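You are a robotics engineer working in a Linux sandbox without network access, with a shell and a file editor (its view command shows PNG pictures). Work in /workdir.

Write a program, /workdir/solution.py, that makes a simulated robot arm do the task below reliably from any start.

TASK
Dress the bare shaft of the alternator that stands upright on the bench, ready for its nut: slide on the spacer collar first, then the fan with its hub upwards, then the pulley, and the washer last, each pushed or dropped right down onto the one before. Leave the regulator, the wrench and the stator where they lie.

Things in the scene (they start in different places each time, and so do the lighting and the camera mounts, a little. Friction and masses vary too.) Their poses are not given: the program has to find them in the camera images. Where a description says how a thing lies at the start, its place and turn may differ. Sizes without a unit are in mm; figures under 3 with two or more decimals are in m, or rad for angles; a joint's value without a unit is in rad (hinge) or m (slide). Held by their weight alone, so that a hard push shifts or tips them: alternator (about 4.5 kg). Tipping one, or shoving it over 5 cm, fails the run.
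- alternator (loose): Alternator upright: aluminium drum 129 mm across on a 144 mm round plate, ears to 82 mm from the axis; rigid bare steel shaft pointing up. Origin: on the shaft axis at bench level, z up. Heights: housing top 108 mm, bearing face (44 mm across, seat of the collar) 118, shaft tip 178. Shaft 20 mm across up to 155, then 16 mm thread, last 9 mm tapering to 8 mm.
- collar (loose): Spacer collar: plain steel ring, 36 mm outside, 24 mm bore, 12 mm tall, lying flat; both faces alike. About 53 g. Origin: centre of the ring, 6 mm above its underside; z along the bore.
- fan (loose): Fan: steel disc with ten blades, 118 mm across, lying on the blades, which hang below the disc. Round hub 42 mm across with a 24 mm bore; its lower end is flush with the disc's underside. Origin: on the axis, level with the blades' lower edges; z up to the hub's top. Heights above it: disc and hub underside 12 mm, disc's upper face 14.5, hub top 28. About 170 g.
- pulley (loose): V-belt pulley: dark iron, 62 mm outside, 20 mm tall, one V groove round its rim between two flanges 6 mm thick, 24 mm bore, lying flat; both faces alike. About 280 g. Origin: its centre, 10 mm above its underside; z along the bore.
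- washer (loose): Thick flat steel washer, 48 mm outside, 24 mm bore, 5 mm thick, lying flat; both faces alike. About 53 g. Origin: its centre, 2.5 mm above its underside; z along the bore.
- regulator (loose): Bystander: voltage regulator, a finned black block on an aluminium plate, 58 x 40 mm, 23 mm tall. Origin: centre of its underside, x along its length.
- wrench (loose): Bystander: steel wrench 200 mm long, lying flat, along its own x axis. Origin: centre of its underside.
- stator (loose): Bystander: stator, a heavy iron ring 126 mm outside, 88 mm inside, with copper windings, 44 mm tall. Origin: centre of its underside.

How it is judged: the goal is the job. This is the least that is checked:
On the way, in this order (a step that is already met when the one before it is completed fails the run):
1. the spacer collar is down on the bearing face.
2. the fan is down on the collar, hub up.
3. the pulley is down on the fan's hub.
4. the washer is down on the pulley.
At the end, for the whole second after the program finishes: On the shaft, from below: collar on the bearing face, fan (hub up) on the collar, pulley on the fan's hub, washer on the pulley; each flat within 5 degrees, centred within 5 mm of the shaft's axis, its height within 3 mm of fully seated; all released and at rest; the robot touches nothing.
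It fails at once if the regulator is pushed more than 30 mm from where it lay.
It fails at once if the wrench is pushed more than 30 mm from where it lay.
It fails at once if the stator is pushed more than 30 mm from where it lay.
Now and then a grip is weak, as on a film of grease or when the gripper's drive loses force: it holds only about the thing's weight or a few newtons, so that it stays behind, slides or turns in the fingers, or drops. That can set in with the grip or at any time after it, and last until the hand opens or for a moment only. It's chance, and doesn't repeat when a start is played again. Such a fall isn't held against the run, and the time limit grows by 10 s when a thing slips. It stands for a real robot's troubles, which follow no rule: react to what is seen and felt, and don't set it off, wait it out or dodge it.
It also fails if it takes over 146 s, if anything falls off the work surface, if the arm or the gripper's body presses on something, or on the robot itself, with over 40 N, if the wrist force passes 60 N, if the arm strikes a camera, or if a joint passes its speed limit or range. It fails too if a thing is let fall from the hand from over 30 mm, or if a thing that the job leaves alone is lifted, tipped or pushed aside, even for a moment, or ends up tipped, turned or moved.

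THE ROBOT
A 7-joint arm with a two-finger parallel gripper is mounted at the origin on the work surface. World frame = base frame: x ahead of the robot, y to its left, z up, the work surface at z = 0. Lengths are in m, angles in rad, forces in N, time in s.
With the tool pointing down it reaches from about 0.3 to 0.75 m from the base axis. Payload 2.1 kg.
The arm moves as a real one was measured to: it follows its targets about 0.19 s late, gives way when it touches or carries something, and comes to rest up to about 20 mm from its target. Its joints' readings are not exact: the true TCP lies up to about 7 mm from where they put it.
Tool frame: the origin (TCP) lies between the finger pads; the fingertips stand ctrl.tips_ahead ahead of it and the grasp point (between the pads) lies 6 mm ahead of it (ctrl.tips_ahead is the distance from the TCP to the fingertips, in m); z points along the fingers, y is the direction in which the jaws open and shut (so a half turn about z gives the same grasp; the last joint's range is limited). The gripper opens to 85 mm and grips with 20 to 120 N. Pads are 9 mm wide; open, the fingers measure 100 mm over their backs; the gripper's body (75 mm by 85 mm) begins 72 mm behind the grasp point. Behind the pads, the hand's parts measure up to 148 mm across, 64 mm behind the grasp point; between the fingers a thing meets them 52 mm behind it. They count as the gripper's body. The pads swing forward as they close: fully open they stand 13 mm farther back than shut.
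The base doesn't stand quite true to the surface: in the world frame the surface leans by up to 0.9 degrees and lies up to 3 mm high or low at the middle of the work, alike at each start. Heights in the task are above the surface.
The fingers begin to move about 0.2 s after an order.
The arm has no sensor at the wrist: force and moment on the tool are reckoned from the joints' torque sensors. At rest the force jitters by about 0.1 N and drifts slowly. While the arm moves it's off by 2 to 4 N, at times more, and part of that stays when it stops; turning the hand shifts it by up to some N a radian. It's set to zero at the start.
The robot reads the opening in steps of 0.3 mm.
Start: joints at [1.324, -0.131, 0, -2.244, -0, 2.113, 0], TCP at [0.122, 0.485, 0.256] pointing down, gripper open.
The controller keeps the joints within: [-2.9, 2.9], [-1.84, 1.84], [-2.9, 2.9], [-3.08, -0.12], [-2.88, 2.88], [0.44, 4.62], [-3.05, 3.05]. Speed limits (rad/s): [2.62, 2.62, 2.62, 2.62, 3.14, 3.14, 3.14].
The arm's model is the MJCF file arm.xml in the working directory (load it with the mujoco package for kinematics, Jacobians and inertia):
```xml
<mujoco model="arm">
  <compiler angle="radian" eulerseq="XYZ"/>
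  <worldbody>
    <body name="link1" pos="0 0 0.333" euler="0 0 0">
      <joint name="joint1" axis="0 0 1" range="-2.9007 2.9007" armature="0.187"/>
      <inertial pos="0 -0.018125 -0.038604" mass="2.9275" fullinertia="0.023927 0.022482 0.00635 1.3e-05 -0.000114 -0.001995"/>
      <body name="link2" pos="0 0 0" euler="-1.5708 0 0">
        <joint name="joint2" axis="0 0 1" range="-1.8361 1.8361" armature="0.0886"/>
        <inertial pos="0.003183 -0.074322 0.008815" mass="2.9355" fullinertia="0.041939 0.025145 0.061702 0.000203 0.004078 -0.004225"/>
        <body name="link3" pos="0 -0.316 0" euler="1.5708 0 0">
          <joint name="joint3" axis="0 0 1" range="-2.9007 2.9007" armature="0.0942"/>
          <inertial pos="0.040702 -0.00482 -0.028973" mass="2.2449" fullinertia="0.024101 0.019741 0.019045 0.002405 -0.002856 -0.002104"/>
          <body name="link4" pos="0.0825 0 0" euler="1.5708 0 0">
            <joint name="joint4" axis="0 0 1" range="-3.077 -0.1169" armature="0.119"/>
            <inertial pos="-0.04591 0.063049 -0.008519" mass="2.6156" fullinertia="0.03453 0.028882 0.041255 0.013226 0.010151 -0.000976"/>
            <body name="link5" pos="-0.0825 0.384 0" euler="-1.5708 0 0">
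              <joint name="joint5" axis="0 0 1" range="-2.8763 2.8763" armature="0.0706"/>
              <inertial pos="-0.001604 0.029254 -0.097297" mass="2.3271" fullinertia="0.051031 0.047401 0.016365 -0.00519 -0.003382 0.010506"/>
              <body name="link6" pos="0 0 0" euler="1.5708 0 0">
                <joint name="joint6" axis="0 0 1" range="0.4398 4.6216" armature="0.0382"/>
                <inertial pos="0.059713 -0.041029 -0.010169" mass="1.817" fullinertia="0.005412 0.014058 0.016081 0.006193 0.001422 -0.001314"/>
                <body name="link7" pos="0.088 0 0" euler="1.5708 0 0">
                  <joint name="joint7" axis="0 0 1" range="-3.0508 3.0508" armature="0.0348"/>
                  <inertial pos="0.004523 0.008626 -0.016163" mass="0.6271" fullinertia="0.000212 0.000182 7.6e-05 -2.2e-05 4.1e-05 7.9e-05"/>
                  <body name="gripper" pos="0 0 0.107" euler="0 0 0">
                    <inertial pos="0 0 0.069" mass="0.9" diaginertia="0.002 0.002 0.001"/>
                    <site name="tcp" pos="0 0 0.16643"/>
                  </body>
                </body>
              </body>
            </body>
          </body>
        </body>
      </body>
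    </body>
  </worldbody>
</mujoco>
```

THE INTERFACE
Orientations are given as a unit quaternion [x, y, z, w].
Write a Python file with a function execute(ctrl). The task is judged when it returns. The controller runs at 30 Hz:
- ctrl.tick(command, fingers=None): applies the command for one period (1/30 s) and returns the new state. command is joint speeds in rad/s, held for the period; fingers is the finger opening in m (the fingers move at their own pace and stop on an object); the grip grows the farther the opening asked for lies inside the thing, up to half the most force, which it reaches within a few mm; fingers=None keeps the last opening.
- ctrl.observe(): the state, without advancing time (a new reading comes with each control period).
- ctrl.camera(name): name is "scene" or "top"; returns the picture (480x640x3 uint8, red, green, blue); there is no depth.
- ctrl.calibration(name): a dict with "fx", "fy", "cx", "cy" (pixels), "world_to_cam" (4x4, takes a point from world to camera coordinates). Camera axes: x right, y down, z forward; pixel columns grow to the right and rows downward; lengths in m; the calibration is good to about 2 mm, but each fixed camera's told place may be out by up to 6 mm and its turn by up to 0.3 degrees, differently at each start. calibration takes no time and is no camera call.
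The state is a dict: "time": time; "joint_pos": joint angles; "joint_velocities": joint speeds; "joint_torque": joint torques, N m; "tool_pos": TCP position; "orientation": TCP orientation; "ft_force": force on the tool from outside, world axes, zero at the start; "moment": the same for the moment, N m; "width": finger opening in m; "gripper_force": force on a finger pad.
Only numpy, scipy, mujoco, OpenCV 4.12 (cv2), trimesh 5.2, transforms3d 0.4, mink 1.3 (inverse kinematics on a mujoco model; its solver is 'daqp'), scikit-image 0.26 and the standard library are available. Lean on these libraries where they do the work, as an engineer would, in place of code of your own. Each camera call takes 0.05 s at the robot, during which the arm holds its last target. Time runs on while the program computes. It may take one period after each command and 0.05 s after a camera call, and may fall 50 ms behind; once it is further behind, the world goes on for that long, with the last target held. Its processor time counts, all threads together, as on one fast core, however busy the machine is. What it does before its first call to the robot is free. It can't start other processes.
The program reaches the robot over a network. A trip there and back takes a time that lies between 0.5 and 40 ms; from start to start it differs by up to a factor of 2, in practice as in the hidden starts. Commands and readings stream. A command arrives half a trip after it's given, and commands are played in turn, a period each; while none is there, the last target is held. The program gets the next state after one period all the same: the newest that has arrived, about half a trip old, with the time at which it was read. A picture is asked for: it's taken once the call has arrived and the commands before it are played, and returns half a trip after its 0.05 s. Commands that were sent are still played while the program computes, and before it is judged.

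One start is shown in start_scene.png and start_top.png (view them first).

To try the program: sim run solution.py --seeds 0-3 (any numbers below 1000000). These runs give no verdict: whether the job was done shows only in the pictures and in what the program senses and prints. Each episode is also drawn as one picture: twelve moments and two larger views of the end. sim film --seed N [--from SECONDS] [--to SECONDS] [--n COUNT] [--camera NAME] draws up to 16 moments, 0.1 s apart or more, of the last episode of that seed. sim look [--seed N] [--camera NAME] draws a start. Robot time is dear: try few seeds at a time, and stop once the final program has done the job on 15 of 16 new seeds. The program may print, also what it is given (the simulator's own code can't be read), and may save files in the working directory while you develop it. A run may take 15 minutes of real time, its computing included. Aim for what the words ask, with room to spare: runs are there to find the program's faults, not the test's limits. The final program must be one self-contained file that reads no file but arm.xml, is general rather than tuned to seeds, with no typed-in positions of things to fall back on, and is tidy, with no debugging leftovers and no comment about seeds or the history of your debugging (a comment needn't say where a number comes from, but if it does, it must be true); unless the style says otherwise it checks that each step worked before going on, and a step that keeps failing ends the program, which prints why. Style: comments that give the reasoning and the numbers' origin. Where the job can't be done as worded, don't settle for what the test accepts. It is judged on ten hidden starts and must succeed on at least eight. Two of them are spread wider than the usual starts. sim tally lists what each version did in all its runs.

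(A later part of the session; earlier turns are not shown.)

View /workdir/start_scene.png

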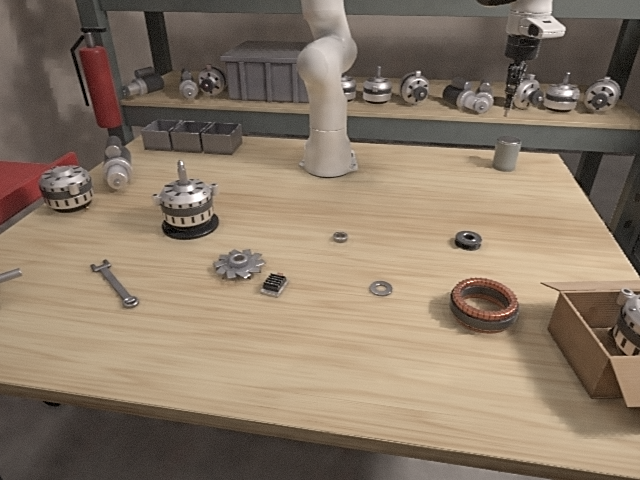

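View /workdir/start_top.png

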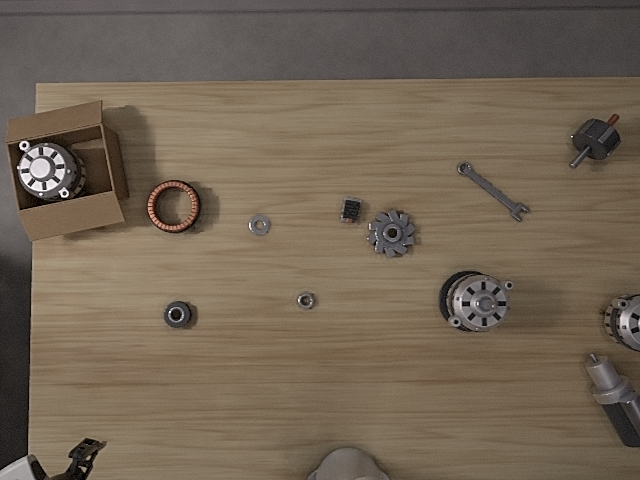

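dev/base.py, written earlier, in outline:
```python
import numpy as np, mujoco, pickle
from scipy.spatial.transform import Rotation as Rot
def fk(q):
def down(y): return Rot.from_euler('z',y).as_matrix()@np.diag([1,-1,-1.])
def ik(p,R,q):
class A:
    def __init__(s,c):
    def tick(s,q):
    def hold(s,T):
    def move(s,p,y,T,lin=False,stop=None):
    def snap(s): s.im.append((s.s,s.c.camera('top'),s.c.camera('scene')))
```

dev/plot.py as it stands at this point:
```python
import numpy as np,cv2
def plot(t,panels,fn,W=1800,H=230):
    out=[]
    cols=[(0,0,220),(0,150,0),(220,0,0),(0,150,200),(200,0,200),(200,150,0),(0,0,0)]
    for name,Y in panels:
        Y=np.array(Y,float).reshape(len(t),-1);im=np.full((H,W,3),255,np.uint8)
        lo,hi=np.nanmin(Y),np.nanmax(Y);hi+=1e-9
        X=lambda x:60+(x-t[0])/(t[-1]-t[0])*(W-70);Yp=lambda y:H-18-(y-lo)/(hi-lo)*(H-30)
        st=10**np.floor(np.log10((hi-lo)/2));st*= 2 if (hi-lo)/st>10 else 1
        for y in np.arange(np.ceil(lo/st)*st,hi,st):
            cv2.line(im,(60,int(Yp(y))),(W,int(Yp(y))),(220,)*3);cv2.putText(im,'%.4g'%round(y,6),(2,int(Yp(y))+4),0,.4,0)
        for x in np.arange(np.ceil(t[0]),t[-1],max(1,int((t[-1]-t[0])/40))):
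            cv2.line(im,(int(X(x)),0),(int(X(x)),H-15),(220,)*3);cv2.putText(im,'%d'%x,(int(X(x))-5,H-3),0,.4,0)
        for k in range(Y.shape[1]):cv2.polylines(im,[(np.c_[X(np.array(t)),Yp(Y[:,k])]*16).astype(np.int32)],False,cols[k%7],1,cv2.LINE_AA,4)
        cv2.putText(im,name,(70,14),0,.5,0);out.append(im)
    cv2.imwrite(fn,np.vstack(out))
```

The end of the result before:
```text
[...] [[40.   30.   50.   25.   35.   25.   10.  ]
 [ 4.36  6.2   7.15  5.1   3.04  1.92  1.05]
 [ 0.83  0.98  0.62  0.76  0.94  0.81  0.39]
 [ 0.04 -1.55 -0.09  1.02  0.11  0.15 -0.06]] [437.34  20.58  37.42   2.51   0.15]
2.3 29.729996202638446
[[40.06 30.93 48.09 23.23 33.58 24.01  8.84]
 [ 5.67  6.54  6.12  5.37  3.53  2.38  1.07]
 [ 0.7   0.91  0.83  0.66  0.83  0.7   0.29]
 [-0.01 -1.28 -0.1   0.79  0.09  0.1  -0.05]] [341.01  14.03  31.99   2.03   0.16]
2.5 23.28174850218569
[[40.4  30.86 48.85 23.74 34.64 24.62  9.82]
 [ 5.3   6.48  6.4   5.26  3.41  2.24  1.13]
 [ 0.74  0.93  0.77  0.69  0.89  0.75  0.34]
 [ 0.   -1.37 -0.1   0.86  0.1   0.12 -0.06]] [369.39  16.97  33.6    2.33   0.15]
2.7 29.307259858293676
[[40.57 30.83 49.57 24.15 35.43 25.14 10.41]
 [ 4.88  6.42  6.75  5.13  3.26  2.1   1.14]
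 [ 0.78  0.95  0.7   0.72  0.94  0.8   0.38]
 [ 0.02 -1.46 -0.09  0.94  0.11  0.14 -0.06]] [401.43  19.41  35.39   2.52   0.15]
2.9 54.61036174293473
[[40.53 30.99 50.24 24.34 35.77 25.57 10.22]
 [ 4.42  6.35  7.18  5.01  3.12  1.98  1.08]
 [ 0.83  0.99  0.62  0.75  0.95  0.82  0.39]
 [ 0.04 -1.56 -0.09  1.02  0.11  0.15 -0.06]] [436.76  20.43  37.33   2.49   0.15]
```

```bash
cd /workdir; cat > dev/v0.py <<'E'
import numpy as np,cv2,pickle,glob
out=[]
for f in sorted(glob.glob('data/start*'))[:9:2]:
    d=pickle.load(open(f,'rb'));im=np.mean(d['top'][0],0).astype(np.float32)[130:370,130:560]
    l=np.log(cv2.GaussianBlur(im,(0,0),.7)+6);c=l[...,0]*.6+l[...,1]*.4-l[...,2]
    bg=cv2.medianBlur(np.clip(c*300,0,255).astype(np.uint8),101)/300
    s=np.clip(1-c/bg,0,1)
    out.append(cv2.resize(np.hstack([im[...,::-1],np.repeat(s[...,None]*255,3,2)]).astype(np.uint8),None,fx=2.2,fy=2.2,interpolation=cv2.INTER_CUBIC))
cv2.imwrite('pics/t.png',np.vstack(out[:3]));cv2.imwrite('pics/s.png',np.vstack(out[3:]))
L,I,C=pickle.load(open('data/e1.pk','rb'))
cv2.imwrite('pics/g.png',cv2.resize(np.hstack([I[k][2][80:230,320:440,::-1] for k in (2,3,4,6)]),None,fx=4,fy=4,interpolation=cv2.INTER_CUBIC))
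E
python dev/v0.py
```

View /workdir/pics/t.png

View /workdir/pics/g.png

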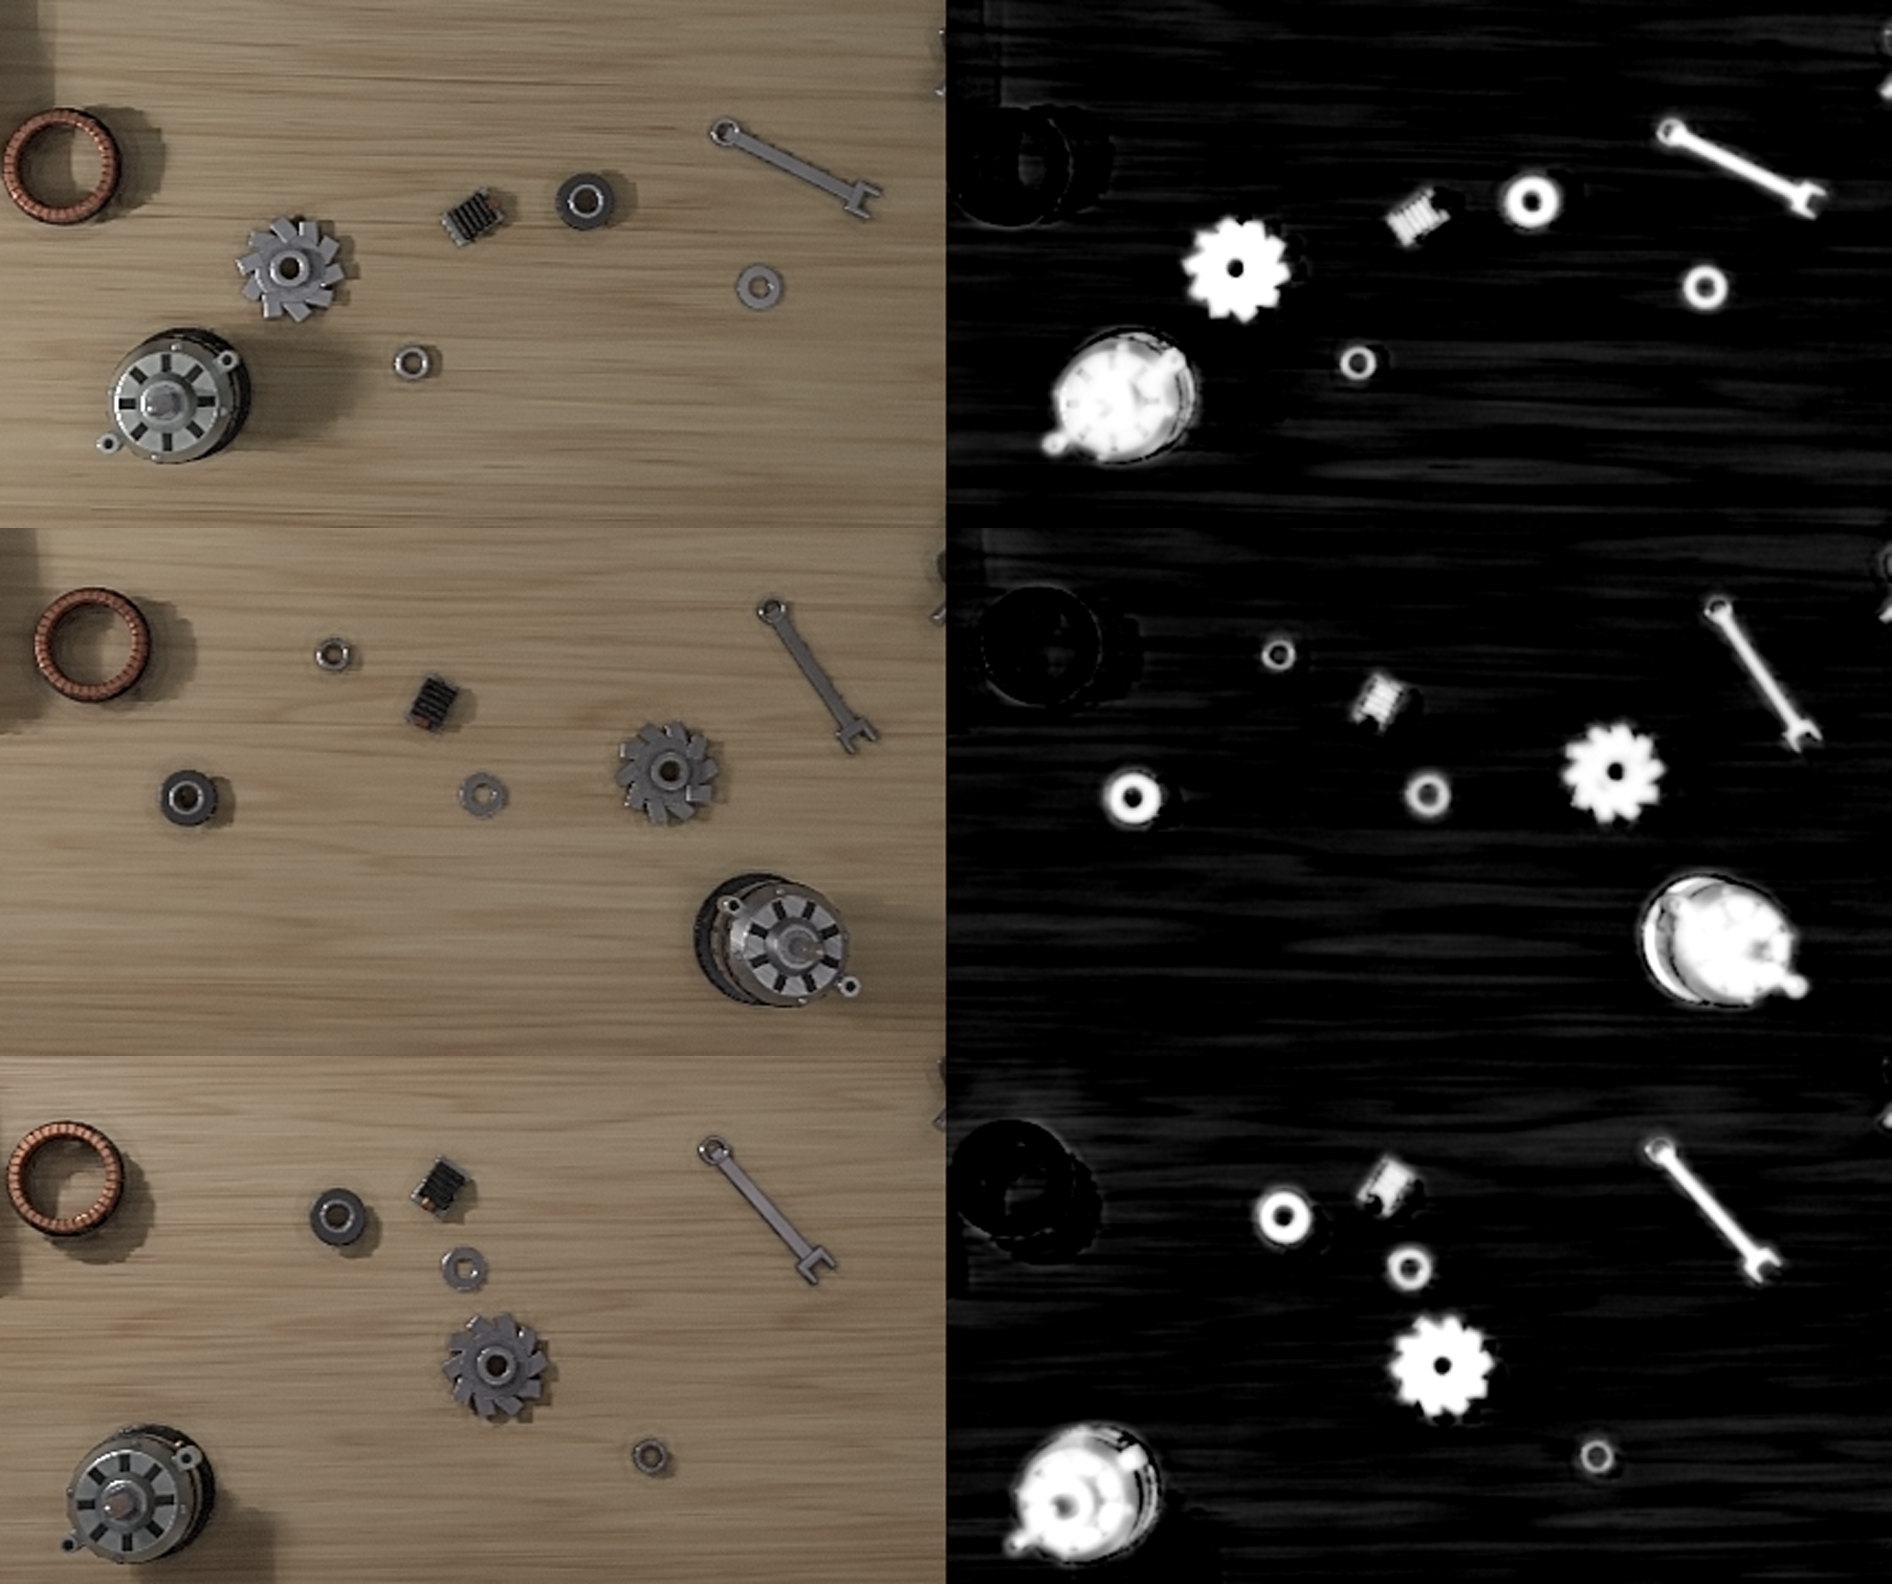

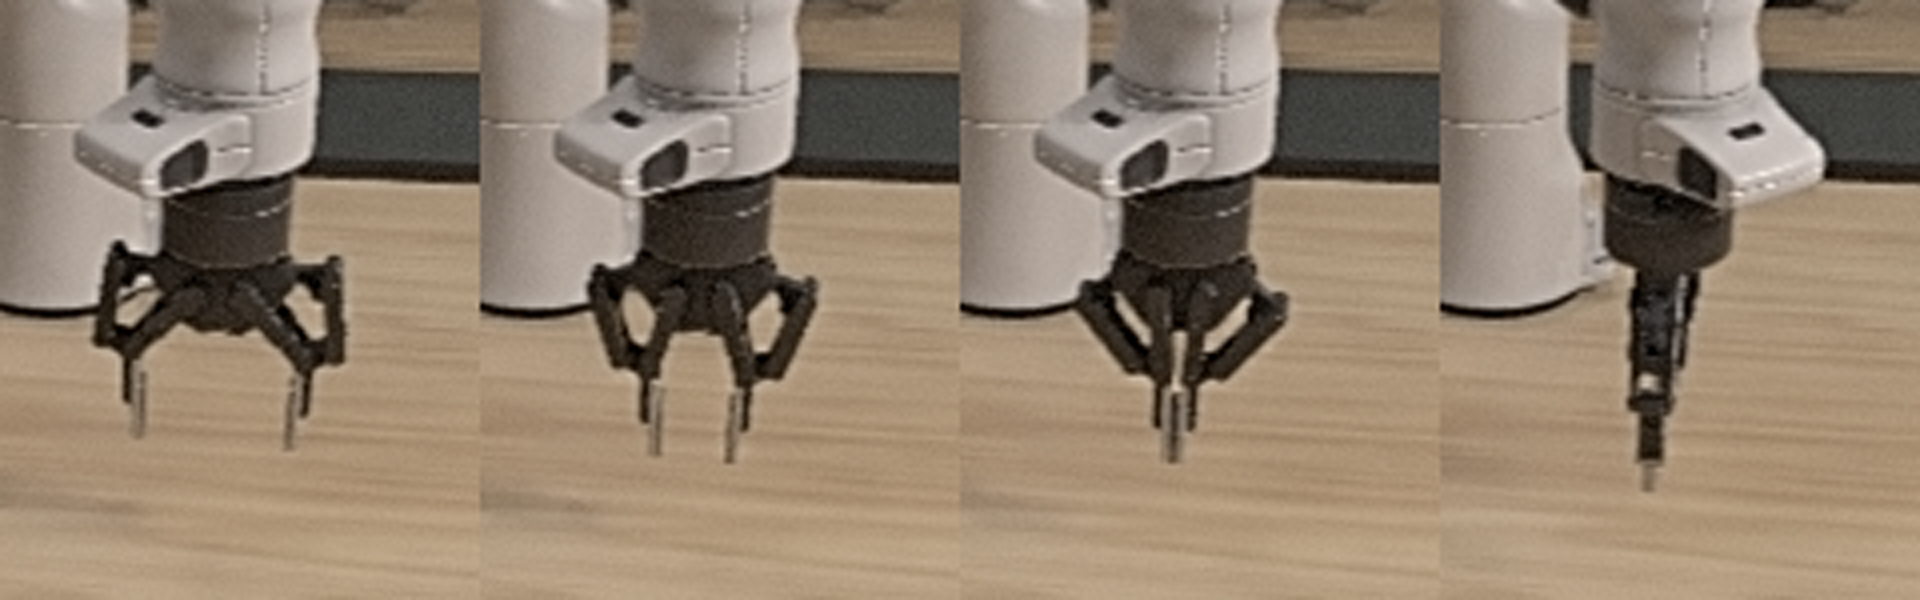

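```bash
cd /workdir; cat > dev/fake.py <<'E'
import numpy as np,mujoco
from scipy.spatial.transform import Rotation as Rot
class Fake:
    "identified arm model, free space only"
    tips_ahead=.025
    def __init__(s,seed=0,delay=None):
        r=s.r=np.random.default_rng(seed)
        s.m=mujoco.MjModel.from_xml_path('arm.xml');s.d=mujoco.MjData(s.m);s.m.opt.gravity[:]=0;s.m.opt.timestep=1/600
        s.m.dof_frictionloss[:]=np.array([.75,.93,.76,.7,.9,.77,.35])*r.uniform(.8,1.2,7)
        s.m.dof_solimp[:,:2]=.999;s.m.dof_solref[:,0]=.004;s.m.opt.noslip_iterations=2
        s.b=np.array([0,-1.37,-.1,.86,.1,.12,-.06])+r.normal(size=7)*[.05,.3,.05,.2,.05,.05,.02]
        s.qt=np.array([1.324,-0.131,0,-2.244,0,2.113,0]);s.d.qpos[:]=s.qt;s.k=int(20*(delay or r.uniform(2.2,3.1)))-10
        s.buf=[s.qt.copy()]*s.k;s.J=np.zeros((6,7));mujoco.mj_forward(s.m,s.d);s.w=.085
    def observe(s):
        return dict(time=s.d.time,joint_pos=s.d.qpos+s.r.normal(size=7)*1e-5,joint_velocities=s.d.qvel+s.r.normal(size=7)*1e-3,tool_pos=s.d.site_xpos[0].copy(),orientation=Rot.from_matrix(s.d.site_xmat[0].reshape(3,3)).as_quat(),ft_force=np.zeros(3),width=s.w,gripper_force=0.)
    def tick(s,v,f=None):
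        s.qt=s.qt+v/30;J=s.J;mujoco.mj_jacSite(s.m,s.d,J[:3],J[3:],0)
        mujoco.mj_jac(s.m,s.d,J[:3],J[3:],s.d.xpos[-1],s.m.nbody-1)
        K=np.diag([40,30,50,25,35,25,10])+J.T@np.diag([380]*3+[17]*3)@J;Dm=np.diag([5.2,6.3,6.5,5.4,3.4,2.2,1.1])+J.T@np.diag([34]*3+[2.3]*3)@J
        s.m.opt.integrator=0;s.m.dof_damping[:]=np.diag(Dm);Do=Dm-np.diag(np.diag(Dm))
        for i in range(20):
            s.buf.append(s.qt);s.d.qfrc_applied[:]=K@(s.buf.pop(0)-s.d.qpos)-Do@s.d.qvel-s.b;mujoco.mj_step(s.m,s.d)
        return s.observe()
E
cat > dev/tune.py <<'E'
import sys;sys.path.insert(0,'dev')
from base import *;from fake import Fake;from plot import plot
from collections import deque
FR=np.array([.75,.93,.76,.7,.9,.77,.35])
def traj():
    p=fk(Q0)[0];y=1.324;q=Q0.copy();out=[]
    def mv(P,Y,T,w,lin=False):
        nonlocal p,y,q
        p0,y0=p.copy(),y;n=int(T*30)
        for i in range(1,n+1):
            u=i/n
            if not lin:u=u**3*(10-15*u+6*u*u)
            p=p0+u*(np.array(P)-p0);y=y0+u*(Y-y0);q=ik(p,down(y),q);out.append((q,w))
    mv([.5,-.2,.22],0,2.5,.05);mv(p,y,.3,.3);mv(p,y,.7,1);mv(p-[0,0,.07],y,2.3,1,True);mv(p,y,.7,1);mv(p,1.57,1.2,.3);mv(p,y,.7,1)
    mv(p+[.003,0,0],y,.3,1);mv(p,y,.5,1);mv(p+[0,0,.07],y,.7,.3);mv([.6,.2,.08],.5,2,.05);mv(p-[0,0,.04],y,.6,.3);mv(p-[0,0,.015],y,.8,1,True);mv(p+[0,0,.003],y,.2,1);mv(p,y,1.5,1)
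    return out
TR=traj();QD=np.array([t[0] for t in TR]);W=np.array([t[1] for t in TR]);PRE=[]
for q in QD:
    p,R,J=fk(q);Jf=np.zeros((6,7));mujoco.mj_jac(M,D,Jf[:3],Jf[3:],D.xpos[-1],M.nbody-1);mujoco.mj_crb(M,D);Mm=np.zeros((7,7))
    for i in range(7):mujoco.mj_mulM(M,D,Mm[i],np.eye(7)[i])
    K=np.diag([40,30,50,25,35,25,10])+Jf.T@np.diag([380]*3+[17]*3)@Jf;Dm=np.diag([5.2,6.3,6.5,5.4,3.4,2.2,1.1])+Jf.T@np.diag([34]*3+[2.3]*3)@Jf
    PRE.append((p,R,J,K,np.linalg.inv(K),Dm,Mm))
def run(x,seed):
    kp,kf,e0,tv,ki,kd,ei=x;c=Fake(seed);s=c.observe();qt=Q0.copy();z=np.zeros(7);E=[];vp=np.zeros(7);V=[]
    for i,q in enumerate(QD):
        p,R,J,K,Ki,Dm,Mm=PRE[i];v=(q-QD[max(i-1,0)])*30;a=(v-vp)*30;vp=v;V.append(v)
        e=.5*(QD[max(i-3,0)]+QD[max(i-4,0)])-s['joint_pos'];ev=V[max(i-3,0)]-s['joint_velocities']
        z=np.clip(z+ki*(K@np.clip(e,-ei,ei))/30,-FR*1.2,FR*1.2)
        u=Dm@v+Mm@np.clip(a,-3,3)+kf*FR*np.tanh((v*tv+e)/e0)+kp*K@e+kd*Dm@ev+z+np.array([0,-1.37,0,.86,0,.1,0])
        n=q+Ki@u;s=c.tick((n-qt)*30);qt=n
        E.append(np.r_[J[:3]@e*1e3,J[3:]@e*57.3])
    return np.array(E)
def cost(lx):
    return np.mean([np.mean((run(np.exp(lx),s)*W[:,None])**2*[1,1,1,3,3,.3])*2 for s in range(4)])**.5
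if __name__=='__main__':
    from multiprocessing import Pool
    m=np.log([.5,.8,.001,.2,2,.1,.004]);sg=np.ones(7)*.4;r=np.random.default_rng(0)
    with Pool(4) as P:
        for g in range(12):
            X=m+sg*r.normal(size=(24,7));c=np.array(P.map(cost,X));b=X[np.argsort(c)[:6]];sg=.7*sg+.3*np.sqrt(((b-m)**2).mean(0));m=b.mean(0);print(c.min(),np.exp(m).round(4))
    Es=[run(np.exp(m),s) for s in(5,6,7)];t=np.arange(len(QD))/30
    plot(t,[('e',np.clip(E[:,:3],-4,4)) for E in Es]+[('r',np.clip(Es[0][:,3:],-1,1))],'pics/p.png')
E
time OMP_NUM_THREADS=1 python dev/tune.py
```

View /workdir/pics/p.png

```text
0.3374114962178055 [6.2590e-01 9.2010e-01 9.0000e-04 2.4170e-01 2.7442e+00 9.4300e-02
 3.9000e-03]
0.32919031286472245 [6.858e-01 9.029e-01 7.000e-04 2.686e-01 2.117e+00 1.055e-01 3.200e-03]
0.31706955781225427 [7.209e-01 8.897e-01 5.000e-04 2.744e-01 2.709e+00 1.227e-01 3.100e-03]
0.30454258481089935 [8.467e-01 8.657e-01 5.000e-04 2.840e-01 2.441e+00 1.226e-01 3.500e-03]
0.30855587101964926 [8.9340e-01 8.9940e-01 4.0000e-04 3.2180e-01 2.2286e+00 9.0500e-02
 3.4000e-03]
0.28204763949946676 [9.381e-01 8.906e-01 3.000e-04 2.740e-01 1.954e+00 6.440e-02 2.800e-03]
0.2864458341927529 [8.8270e-01 9.2210e-01 2.0000e-04 3.0140e-01 2.2621e+00 7.1000e-02
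 2.4000e-03]
0.2757011256089507 [8.7400e-01 9.1000e-01 1.0000e-04 2.7780e-01 2.1482e+00 8.6900e-02
 2.5000e-03]
0.2835191769915157 [9.1960e-01 9.2140e-01 1.0000e-04 2.6530e-01 2.2257e+00 1.0450e-01
 2.4000e-03]
0.258721051724975 [9.9150e-01 9.3730e-01 1.0000e-04 3.0520e-01 2.3609e+00 2.0750e-01
 2.1000e-03]
0.25383383045152164 [9.6000e-01 9.1340e-01 1.0000e-04 2.8610e-01 2.4171e+00 2.6570e-01
 2.2000e-03]
0.2524086198025328 [9.6550e-01 8.8980e-01 1.0000e-04 2.5410e-01 2.3149e+00 4.7830e-01
 2.0000e-03]

real	3m11.944s
user	11m20.452s
sys	0m0.532s
```

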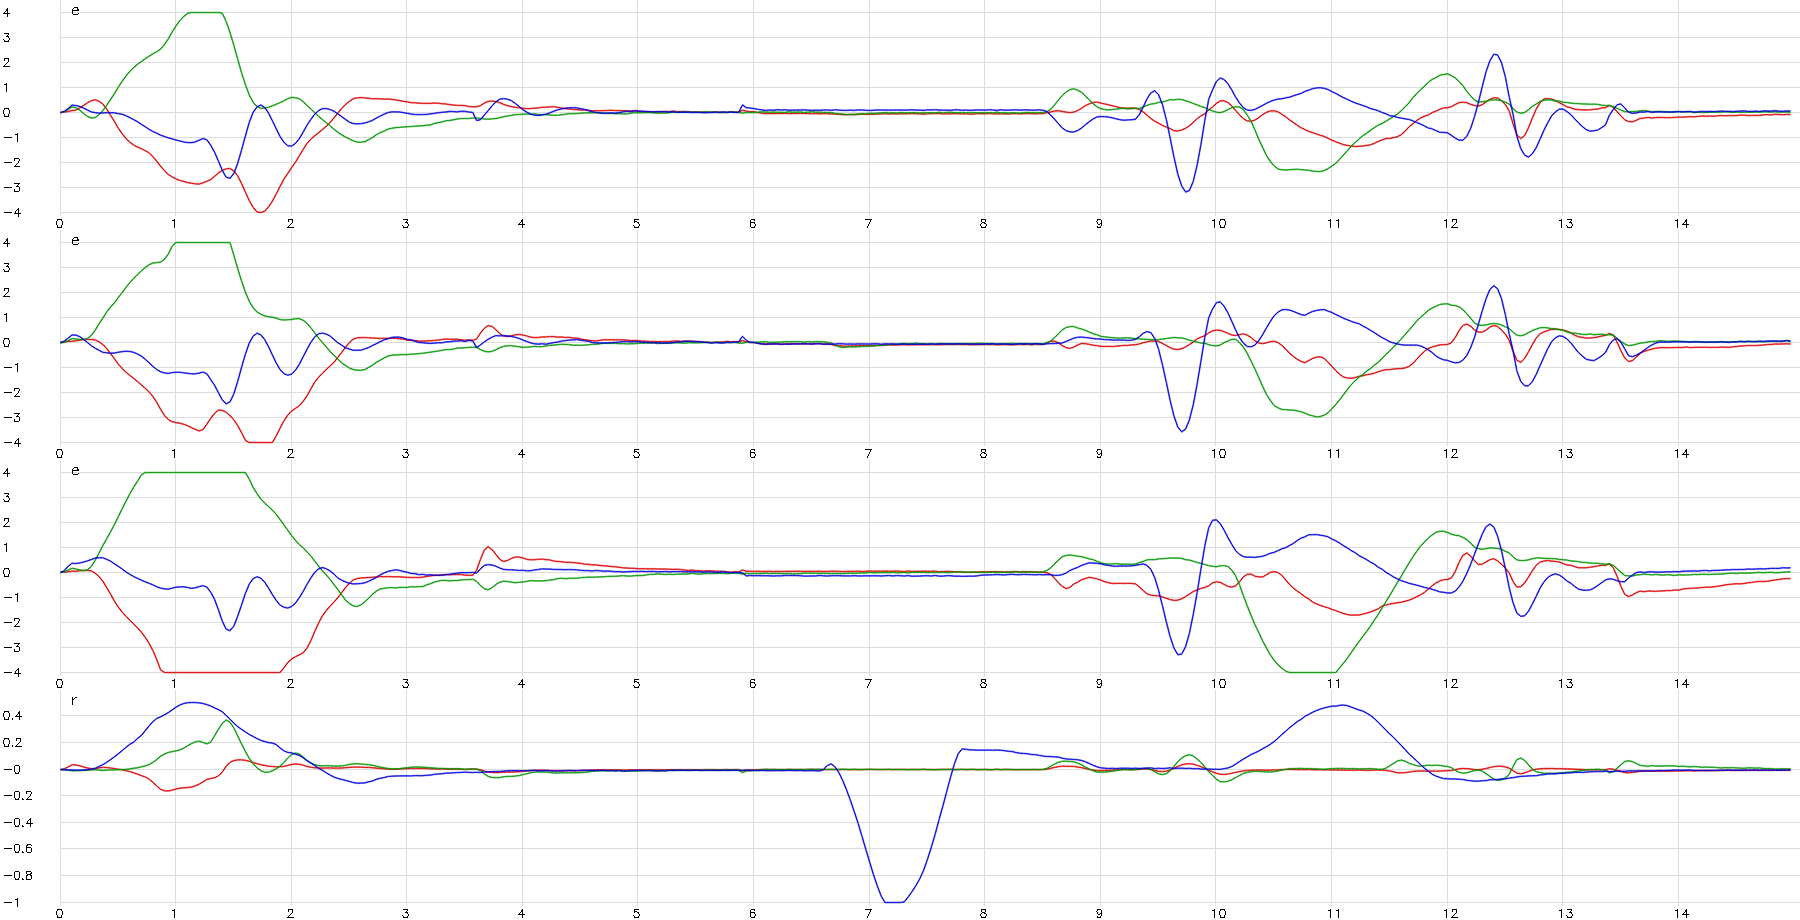

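```bash
cd /workdir; mkdir -p src; cat > src/a_head.py <<'E'
"""Dress an alternator's shaft with collar, fan, pulley and washer.

The bores clear the shaft by 2 mm, while camera and arm may disagree by over
10 mm. So the top camera only says roughly where things are, and the precision
comes from touch, in the arm's own coordinates:

1. The jaws close on the bare shaft from two sides and the fingertips touch the
   bearing face. That gives the shaft's place, and the camera's offset with it.
2. Each part is pinched, then gripped a quarter turn further on. The two
   closings centre it in the hand.
3. It is lowered down the shaft until it meets its seat, and released.
4. The fingertips press on its top face. That pushes it home, and the height at
   which they stop shows whether it is there and seated.

Lengths are in m, angles in rad, forces in N. Sizes of things and of the hand are
from the task's description unless a comment says otherwise.
"""
from collections import deque
from dataclasses import dataclass

import cv2
import mujoco
import numpy as np
from scipy.spatial import cKDTree
from scipy.spatial.transform import Rotation

DT = 1 / 30
UP = np.array([0.0, 0.0, 1.0])

# The alternator; heights are above the bench.
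HOUSING_TOP, BEARING_FACE, SHOULDER, SHAFT_TIP = 0.108, 0.118, 0.155, 0.178
DRUM_RADIUS, PLATE_RADIUS, EAR_REACH = 0.0645, 0.072, 0.082
SHAFT_DIAMETER, BORE = 0.020, 0.024


@dataclass(frozen=True)
class Part:
    """A part to fit. Heights are above the face that it lies on, except `seat`."""
    name: str
    radius: float   # outside
    height: float
    rim: float      # height of the outline that the top camera sees
    grip: float     # diameter at which the jaws hold it
    ledge: float    # height of what lies under the fingertips there
    seat: float     # height above the bench of that face when the part is fitted


# Each seat is the top of the part before. The fan is held by its hub, over its
# disc; its blades hang 12 mm below the hub, which rests on the 12 mm collar.
PARTS = (
    Part("collar", 0.018, 0.012, 0.009, 0.036, 0.0, 0.118),
    Part("fan", 0.059, 0.028, 0.013, 0.042, 0.0145, 0.118),
    Part("pulley", 0.031, 0.020, 0.017, 0.062, 0.0, 0.146),
    Part("washer", 0.024, 0.005, 0.004, 0.048, 0.0, 0.166),
)


class StepFailed(Exception):
    """A step did not work, but may on another try."""


class GiveUp(Exception):
    """The job cannot be finished."""


def heading(angle):
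    return np.array([np.cos(angle), np.sin(angle)])


def azimuth(xy):
    return np.arctan2(xy[1], xy[0])


E
cat > src/b_vision.py <<'E'
# ---------------------------------------------------------------- seeing

CELL = 0.002    # plan views have about the top camera's own 2.4 mm per pixel
PLAN = np.stack(np.meshgrid(np.arange(0.10, 0.90, CELL), np.arange(-0.62, 0.62, CELL),
                            indexing="ij"), axis=-1)
# Where to search: the arm's reach (0.3 to 0.75 m) and a little more, short of the
# spare alternators at the bench's two ends.
IN_REACH = ((np.abs(np.linalg.norm(PLAN, axis=-1) - 0.53) < 0.28)
            & (np.abs(PLAN[..., 1]) < 0.55))


def polar_kernel(radius):
    """Distance and bearing of each cell of a square kernel from its middle."""
    n = int(np.ceil(radius / CELL))
    x, y = np.mgrid[-n:n + 1, -n:n + 1] * CELL
    return np.hypot(x, y), np.arctan2(y, x)


def correlate(plan, kernel):
    return cv2.filter2D(plan, -1, kernel.astype(np.float32))


def peak(score, allowed):
    """Place and value of the highest allowed score, refined by a parabola."""
    inner = np.where(allowed, score, -np.inf)[1:-1, 1:-1]
    i, j = np.add(np.unravel_index(np.argmax(inner), inner.shape), 1)
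    shift = [np.clip((c - a) / max(2 * (2 * b - a - c), 1e-9), -0.5, 0.5)
             for a, b, c in (score[i - 1:i + 2, j], score[i, j - 1:j + 2])]
    return PLAN[i, j] + CELL * np.array(shift), float(score[i, j])


def within(centre, radius):
    return np.hypot(*np.moveaxis(PLAN - centre, -1, 0)) < radius


class TopView:
    """The top camera's picture of the bench; places are in the camera's told frame."""

    def __init__(self, ctrl):
        self.calibration = ctrl.calibration("top")
        # The mean of three frames has less of the sensor's noise.
        rgb = np.mean([ctrl.camera("top") for _ in range(3)], axis=0, dtype=np.float32)
        log = np.log(cv2.GaussianBlur(rgb, (0, 0), 0.7) + 6)
        self.light = log.mean(axis=2)
        # Ratios of colours hardly change in shadow. Against the wood around it,
        # `grey` is 0 for wood and about 1 for bare metal; `red` shows copper.
        yellow = 0.6 * log[..., 0] + 0.4 * log[..., 1] - log[..., 2]
        self.grey = np.clip(1 - yellow / np.maximum(self._wood(yellow), 0.05), 0, 1)
        red = log[..., 0] - log[..., 1]
        self.red = red - self._wood(red)

    @staticmethod
    def _wood(channel):
        """Median over some 35 cm, in which the bench outweighs what lies on it."""
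        small = np.clip(channel[::4, ::4] * 255, 0, 255).astype(np.uint8)
        return cv2.resize(cv2.medianBlur(small, 37), channel.shape[::-1]) / np.float32(255)

    def sample(self, channel, xy, z):
        """A channel's values at a grid of places on the level z."""
        c = self.calibration
        pose = np.asarray(c["world_to_cam"], np.float32)
        p = xy.astype(np.float32) @ pose[:3, :2].T + (pose[:3, 2] * np.float32(z) + pose[:3, 3])
        u = np.float32(c["fx"]) * p[..., 0] / p[..., 2] + np.float32(c["cx"])
        v = np.float32(c["fy"]) * p[..., 1] / p[..., 2] + np.float32(c["cy"])
        return cv2.remap(channel, u, v, cv2.INTER_LINEAR, borderMode=cv2.BORDER_REPLICATE)

    def find_alternator(self):
        """The shaft's place, from the eight dark vents around it in the housing's top."""
        # In the pictures the vents reach from about 27 to 44 mm from the axis. The
        # eighth harmonic around that band finds them however the housing is turned.
        r, bearing = polar_kernel(0.048)
        band = np.exp(-((r - 0.036) / 0.008) ** 4)
        wave = band * np.exp(8j * bearing) / band.sum()
        light = self.sample(self.light, PLAN, HOUSING_TOP)
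        vents = np.hypot(correlate(light, wave.real), correlate(light, wave.imag))
        metal = correlate(self.sample(self.grey, PLAN, HOUSING_TOP), (r < 0.048) / np.sum(r < 0.048))
        xy, score = peak(vents, IN_REACH & (metal > 0.5))
        self.score = score
        if score < 0.08:
            raise GiveUp("the alternator is not to be seen")
        return xy

    def find_ears(self, axis):
        """Places of the alternator's two opposite ears, the bright lugs outside its drum."""
        bearings = np.radians(np.arange(0, 360, 4))
        ring = axis + np.multiply.outer([0.071, 0.075, 0.079], heading(bearings).T)
        lug = self.sample(self.grey * np.exp(self.light), ring, 0.092).mean(axis=0)
        lug = sum(np.roll(lug, k) for k in (-2, -1, 0, 1, 2)).reshape(2, -1).min(axis=0)
        return axis + np.outer([0.071, -0.071], heading(bearings[np.argmax(lug)]))

    def match(self, part):
        """How well a ring of the part's size fits at each place, from -1 to 1."""
        r, _ = polar_kernel(part.radius + 0.012)
        window = (r < part.radius + 0.012) / np.sum(r < part.radius + 0.012)
        # The gaps between the fan's blades make it look some 4 mm smaller.
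        outside = part.radius - (0.004 if part.name == "fan" else 0.0)
        ring = cv2.GaussianBlur(((r > BORE / 2) & (r < outside)).astype(float), (0, 0), 1.2)
        ring -= np.sum(ring * window)
        grey = self.sample(self.grey, PLAN, part.rim)
        # The small added variance keeps the wood's faint grain from scoring.
        variance = correlate(grey * grey, window) - correlate(grey, window) ** 2 + 0.05 ** 2
        return correlate(grey, ring * window) / np.sqrt(variance * np.sum(ring ** 2 * window))

    def find_parts(self, parts, allowed):
        """Places of those parts that are seen. The best match claims its spot first."""
        scores = {part: self.match(part) for part in parts}
        found = {}
        self.scores = {}
        while scores:
            best = {part: peak(score, allowed) for part, score in scores.items()}
            part = max(best, key=lambda p: best[p][1])
            xy, score = best[part]
            self.scores[part.name] = score
            if score < 0.6:
                break
            found[part] = xy
            allowed = allowed & ~within(xy, part.radius + 0.008)
            del scores[part]
        return found

    def clutter(self):
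        """Rows of x, y, height for everything but wood; a grey thing counts as 28 mm tall,
        like the fan, which is the tallest, and copper as the stator's 44 mm."""
        speck = np.ones((2, 2), np.uint8)
        grey = (self.sample(self.grey, PLAN, 0.012) > 0.4).astype(np.uint8)
        copper = (self.sample(self.red, PLAN, 0.035) > 0.2).astype(np.uint8)
        grey = cv2.morphologyEx(grey, cv2.MORPH_OPEN, speck)
        # The stator's dark iron stands a few mm outside its windings.
        copper = cv2.dilate(cv2.morphologyEx(copper, cv2.MORPH_OPEN, speck), np.ones((5, 5), np.uint8))
        height = np.maximum(0.028 * grey, 0.044 * copper)
        return np.c_[PLAN[height > 0], height[height > 0]]


E
cat > dev/v1.py <<'E'
import glob,pickle,time,sys
exec(open('src/a_head.py').read()+open('src/b_vision.py').read())
class C:
    def __init__(s,d):s.d=d;s.i=0
    def calibration(s,n):return s.d[n][1]
    def camera(s,n):s.i+=1;return s.d[n][0][s.i%3]
out=[]
for f in sorted(glob.glob('data/start*')):
    d=pickle.load(open(f,'rb'));t=time.process_time();v=TopView(C(d));a=v.find_alternator();e=v.find_ears(a);P=v.find_parts(PARTS,IN_REACH&~within(a,.08));cl=v.clutter();t=time.process_time()-t
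    al=IN_REACH&~within(a,.08)
    for p,x in P.items():al&=~within(x,p.radius+.008)
    print(f,'%.2fs'%t,a.round(3),round(v.score,2),{k:round(x,2) for k,x in v.scores.items()},'runner',[round(peak(v.match(p),al)[1],2) for p in PARTS],[x.round(2).tolist() for x in P.values()])
    im=cv2.resize(d['top'][0][0][...,::-1],None,fx=2,fy=2,interpolation=cv2.INTER_CUBIC);c=v.calibration
    def pr(xy,z):
        p=np.c_[xy,np.broadcast_to(z,len(xy)),np.ones(len(xy))]@np.array(c['world_to_cam']).T;return (p[:,:2]/p[:,2:3]*c['fx']+[c['cx'],c['cy']]+.25)*2
    def circ(x,r,z,col):cv2.polylines(im,[(pr(x+r*heading(np.linspace(0,6.28,40)).T,z)*16).astype(np.int32)],True,col,1,cv2.LINE_AA,4)
    for u in pr(cl[::7,:2],cl[::7,2]*.5).astype(int):cv2.circle(im,tuple(u),0,(255,255,0))
    circ(a,.072,.004,(0,255,0));circ(a,.022,.118,(0,255,0));circ(a,.004,.178,(0,0,255))
    for x in e:circ(x,.011,.092,(0,0,255))
    for i,(p,x) in enumerate(P.items()):circ(x,p.radius,p.rim,[(0,0,255),(0,255,0),(255,0,0),(255,0,255)][PARTS.index(p)])
    out.append(im[280:740,250:1150])
out+=[out[0]*0]*(len(out)%2)
for k in range(0,len(out),10):cv2.imwrite(f'pics/t{k//10}.png',np.vstack([np.hstack(out[i:i+2]) for i in range(k,min(k+10,len(out)),2)]))
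E
python dev/v1.py
```

View /workdir/pics/t0.png

```text
data/start_205985.pk 0.71s [0.38  0.271] 0.26 {'washer': 0.96, 'pulley': 0.93, 'collar': 0.93, 'fan': 0.91} runner [0.5, 0.35, 0.49, 0.56] [[0.51, -0.35], [0.6, -0.16], [0.42, 0.03], [0.52, 0.16]]
data/start_306252.pk 0.57s [0.498 0.291] 0.22 {'washer': 0.95, 'pulley': 0.91, 'fan': 0.91, 'collar': 0.91} runner [0.53, 0.36, 0.55, 0.6] [[0.48, -0.08], [0.63, -0.2], [0.62, 0.14], [0.55, -0.18]]
data/start_334394.pk 0.60s [ 0.378 -0.344] 0.29 {'washer': 0.94, 'pulley': 0.91, 'fan': 0.89, 'collar': 0.88} runner [0.51, 0.34, 0.45, 0.51] [[0.53, -0.04], [0.52, 0.28], [0.56, -0.24], [0.68, 0.13]]
data/start_479169.pk 0.60s [0.432 0.045] 0.26 {'washer': 0.96, 'pulley': 0.94, 'fan': 0.89, 'collar': 0.87} runner [0.5, 0.34, 0.48, 0.57] [[0.44, -0.26], [0.54, 0.27], [0.59, 0.11], [0.69, -0.1]]
data/start_525739.pk 0.61s [0.339 0.326] 0.25 {'washer': 0.95, 'pulley': 0.93, 'fan': 0.9, 'collar': 0.89} runner [0.48, 0.37, 0.46, 0.51] [[0.58, -0.02], [0.63, 0.12], [0.47, -0.05], [0.37, -0.21]]
data/start_534153.pk 0.57s [ 0.423 -0.284] 0.3 {'washer': 0.95, 'pulley': 0.91, 'fan': 0.91, 'collar': 0.9} runner [0.5, 0.36, 0.49, 0.58] [[0.58, 0.4], [0.45, -0.03], [0.66, -0.08], [0.59, 0.09]]
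data/start_537415.pk 0.59s [ 0.623 -0.187] 0.26 {'washer': 0.95, 'pulley': 0.93, 'fan': 0.9, 'collar': 0.89} runner [0.51, 0.36, 0.46, 0.57] [[0.46, -0.34], [0.58, 0.17], [0.45, 0.21], [0.51, -0.04]]
data/start_627291.pk 0.48s [ 0.51  -0.066] 0.26 {'washer': 0.95, 'collar': 0.93, 'pulley': 0.9, 'fan': 0.89} runner [0.47, 0.37, 0.39, 0.46] [[0.45, 0.32], [0.42, -0.33], [0.68, 0.22], [0.49, -0.23]]
data/start_660645.pk 0.62s [0.545 0.029] 0.25 {'washer': 0.95, 'pulley': 0.91, 'fan': 0.9, 'collar': 0.89} runner [0.47, 0.34, 0.41, 0.45] [[0.62, 0.24], [0.51, -0.33], [0.49, 0.33], [0.58, -0.09]]
```

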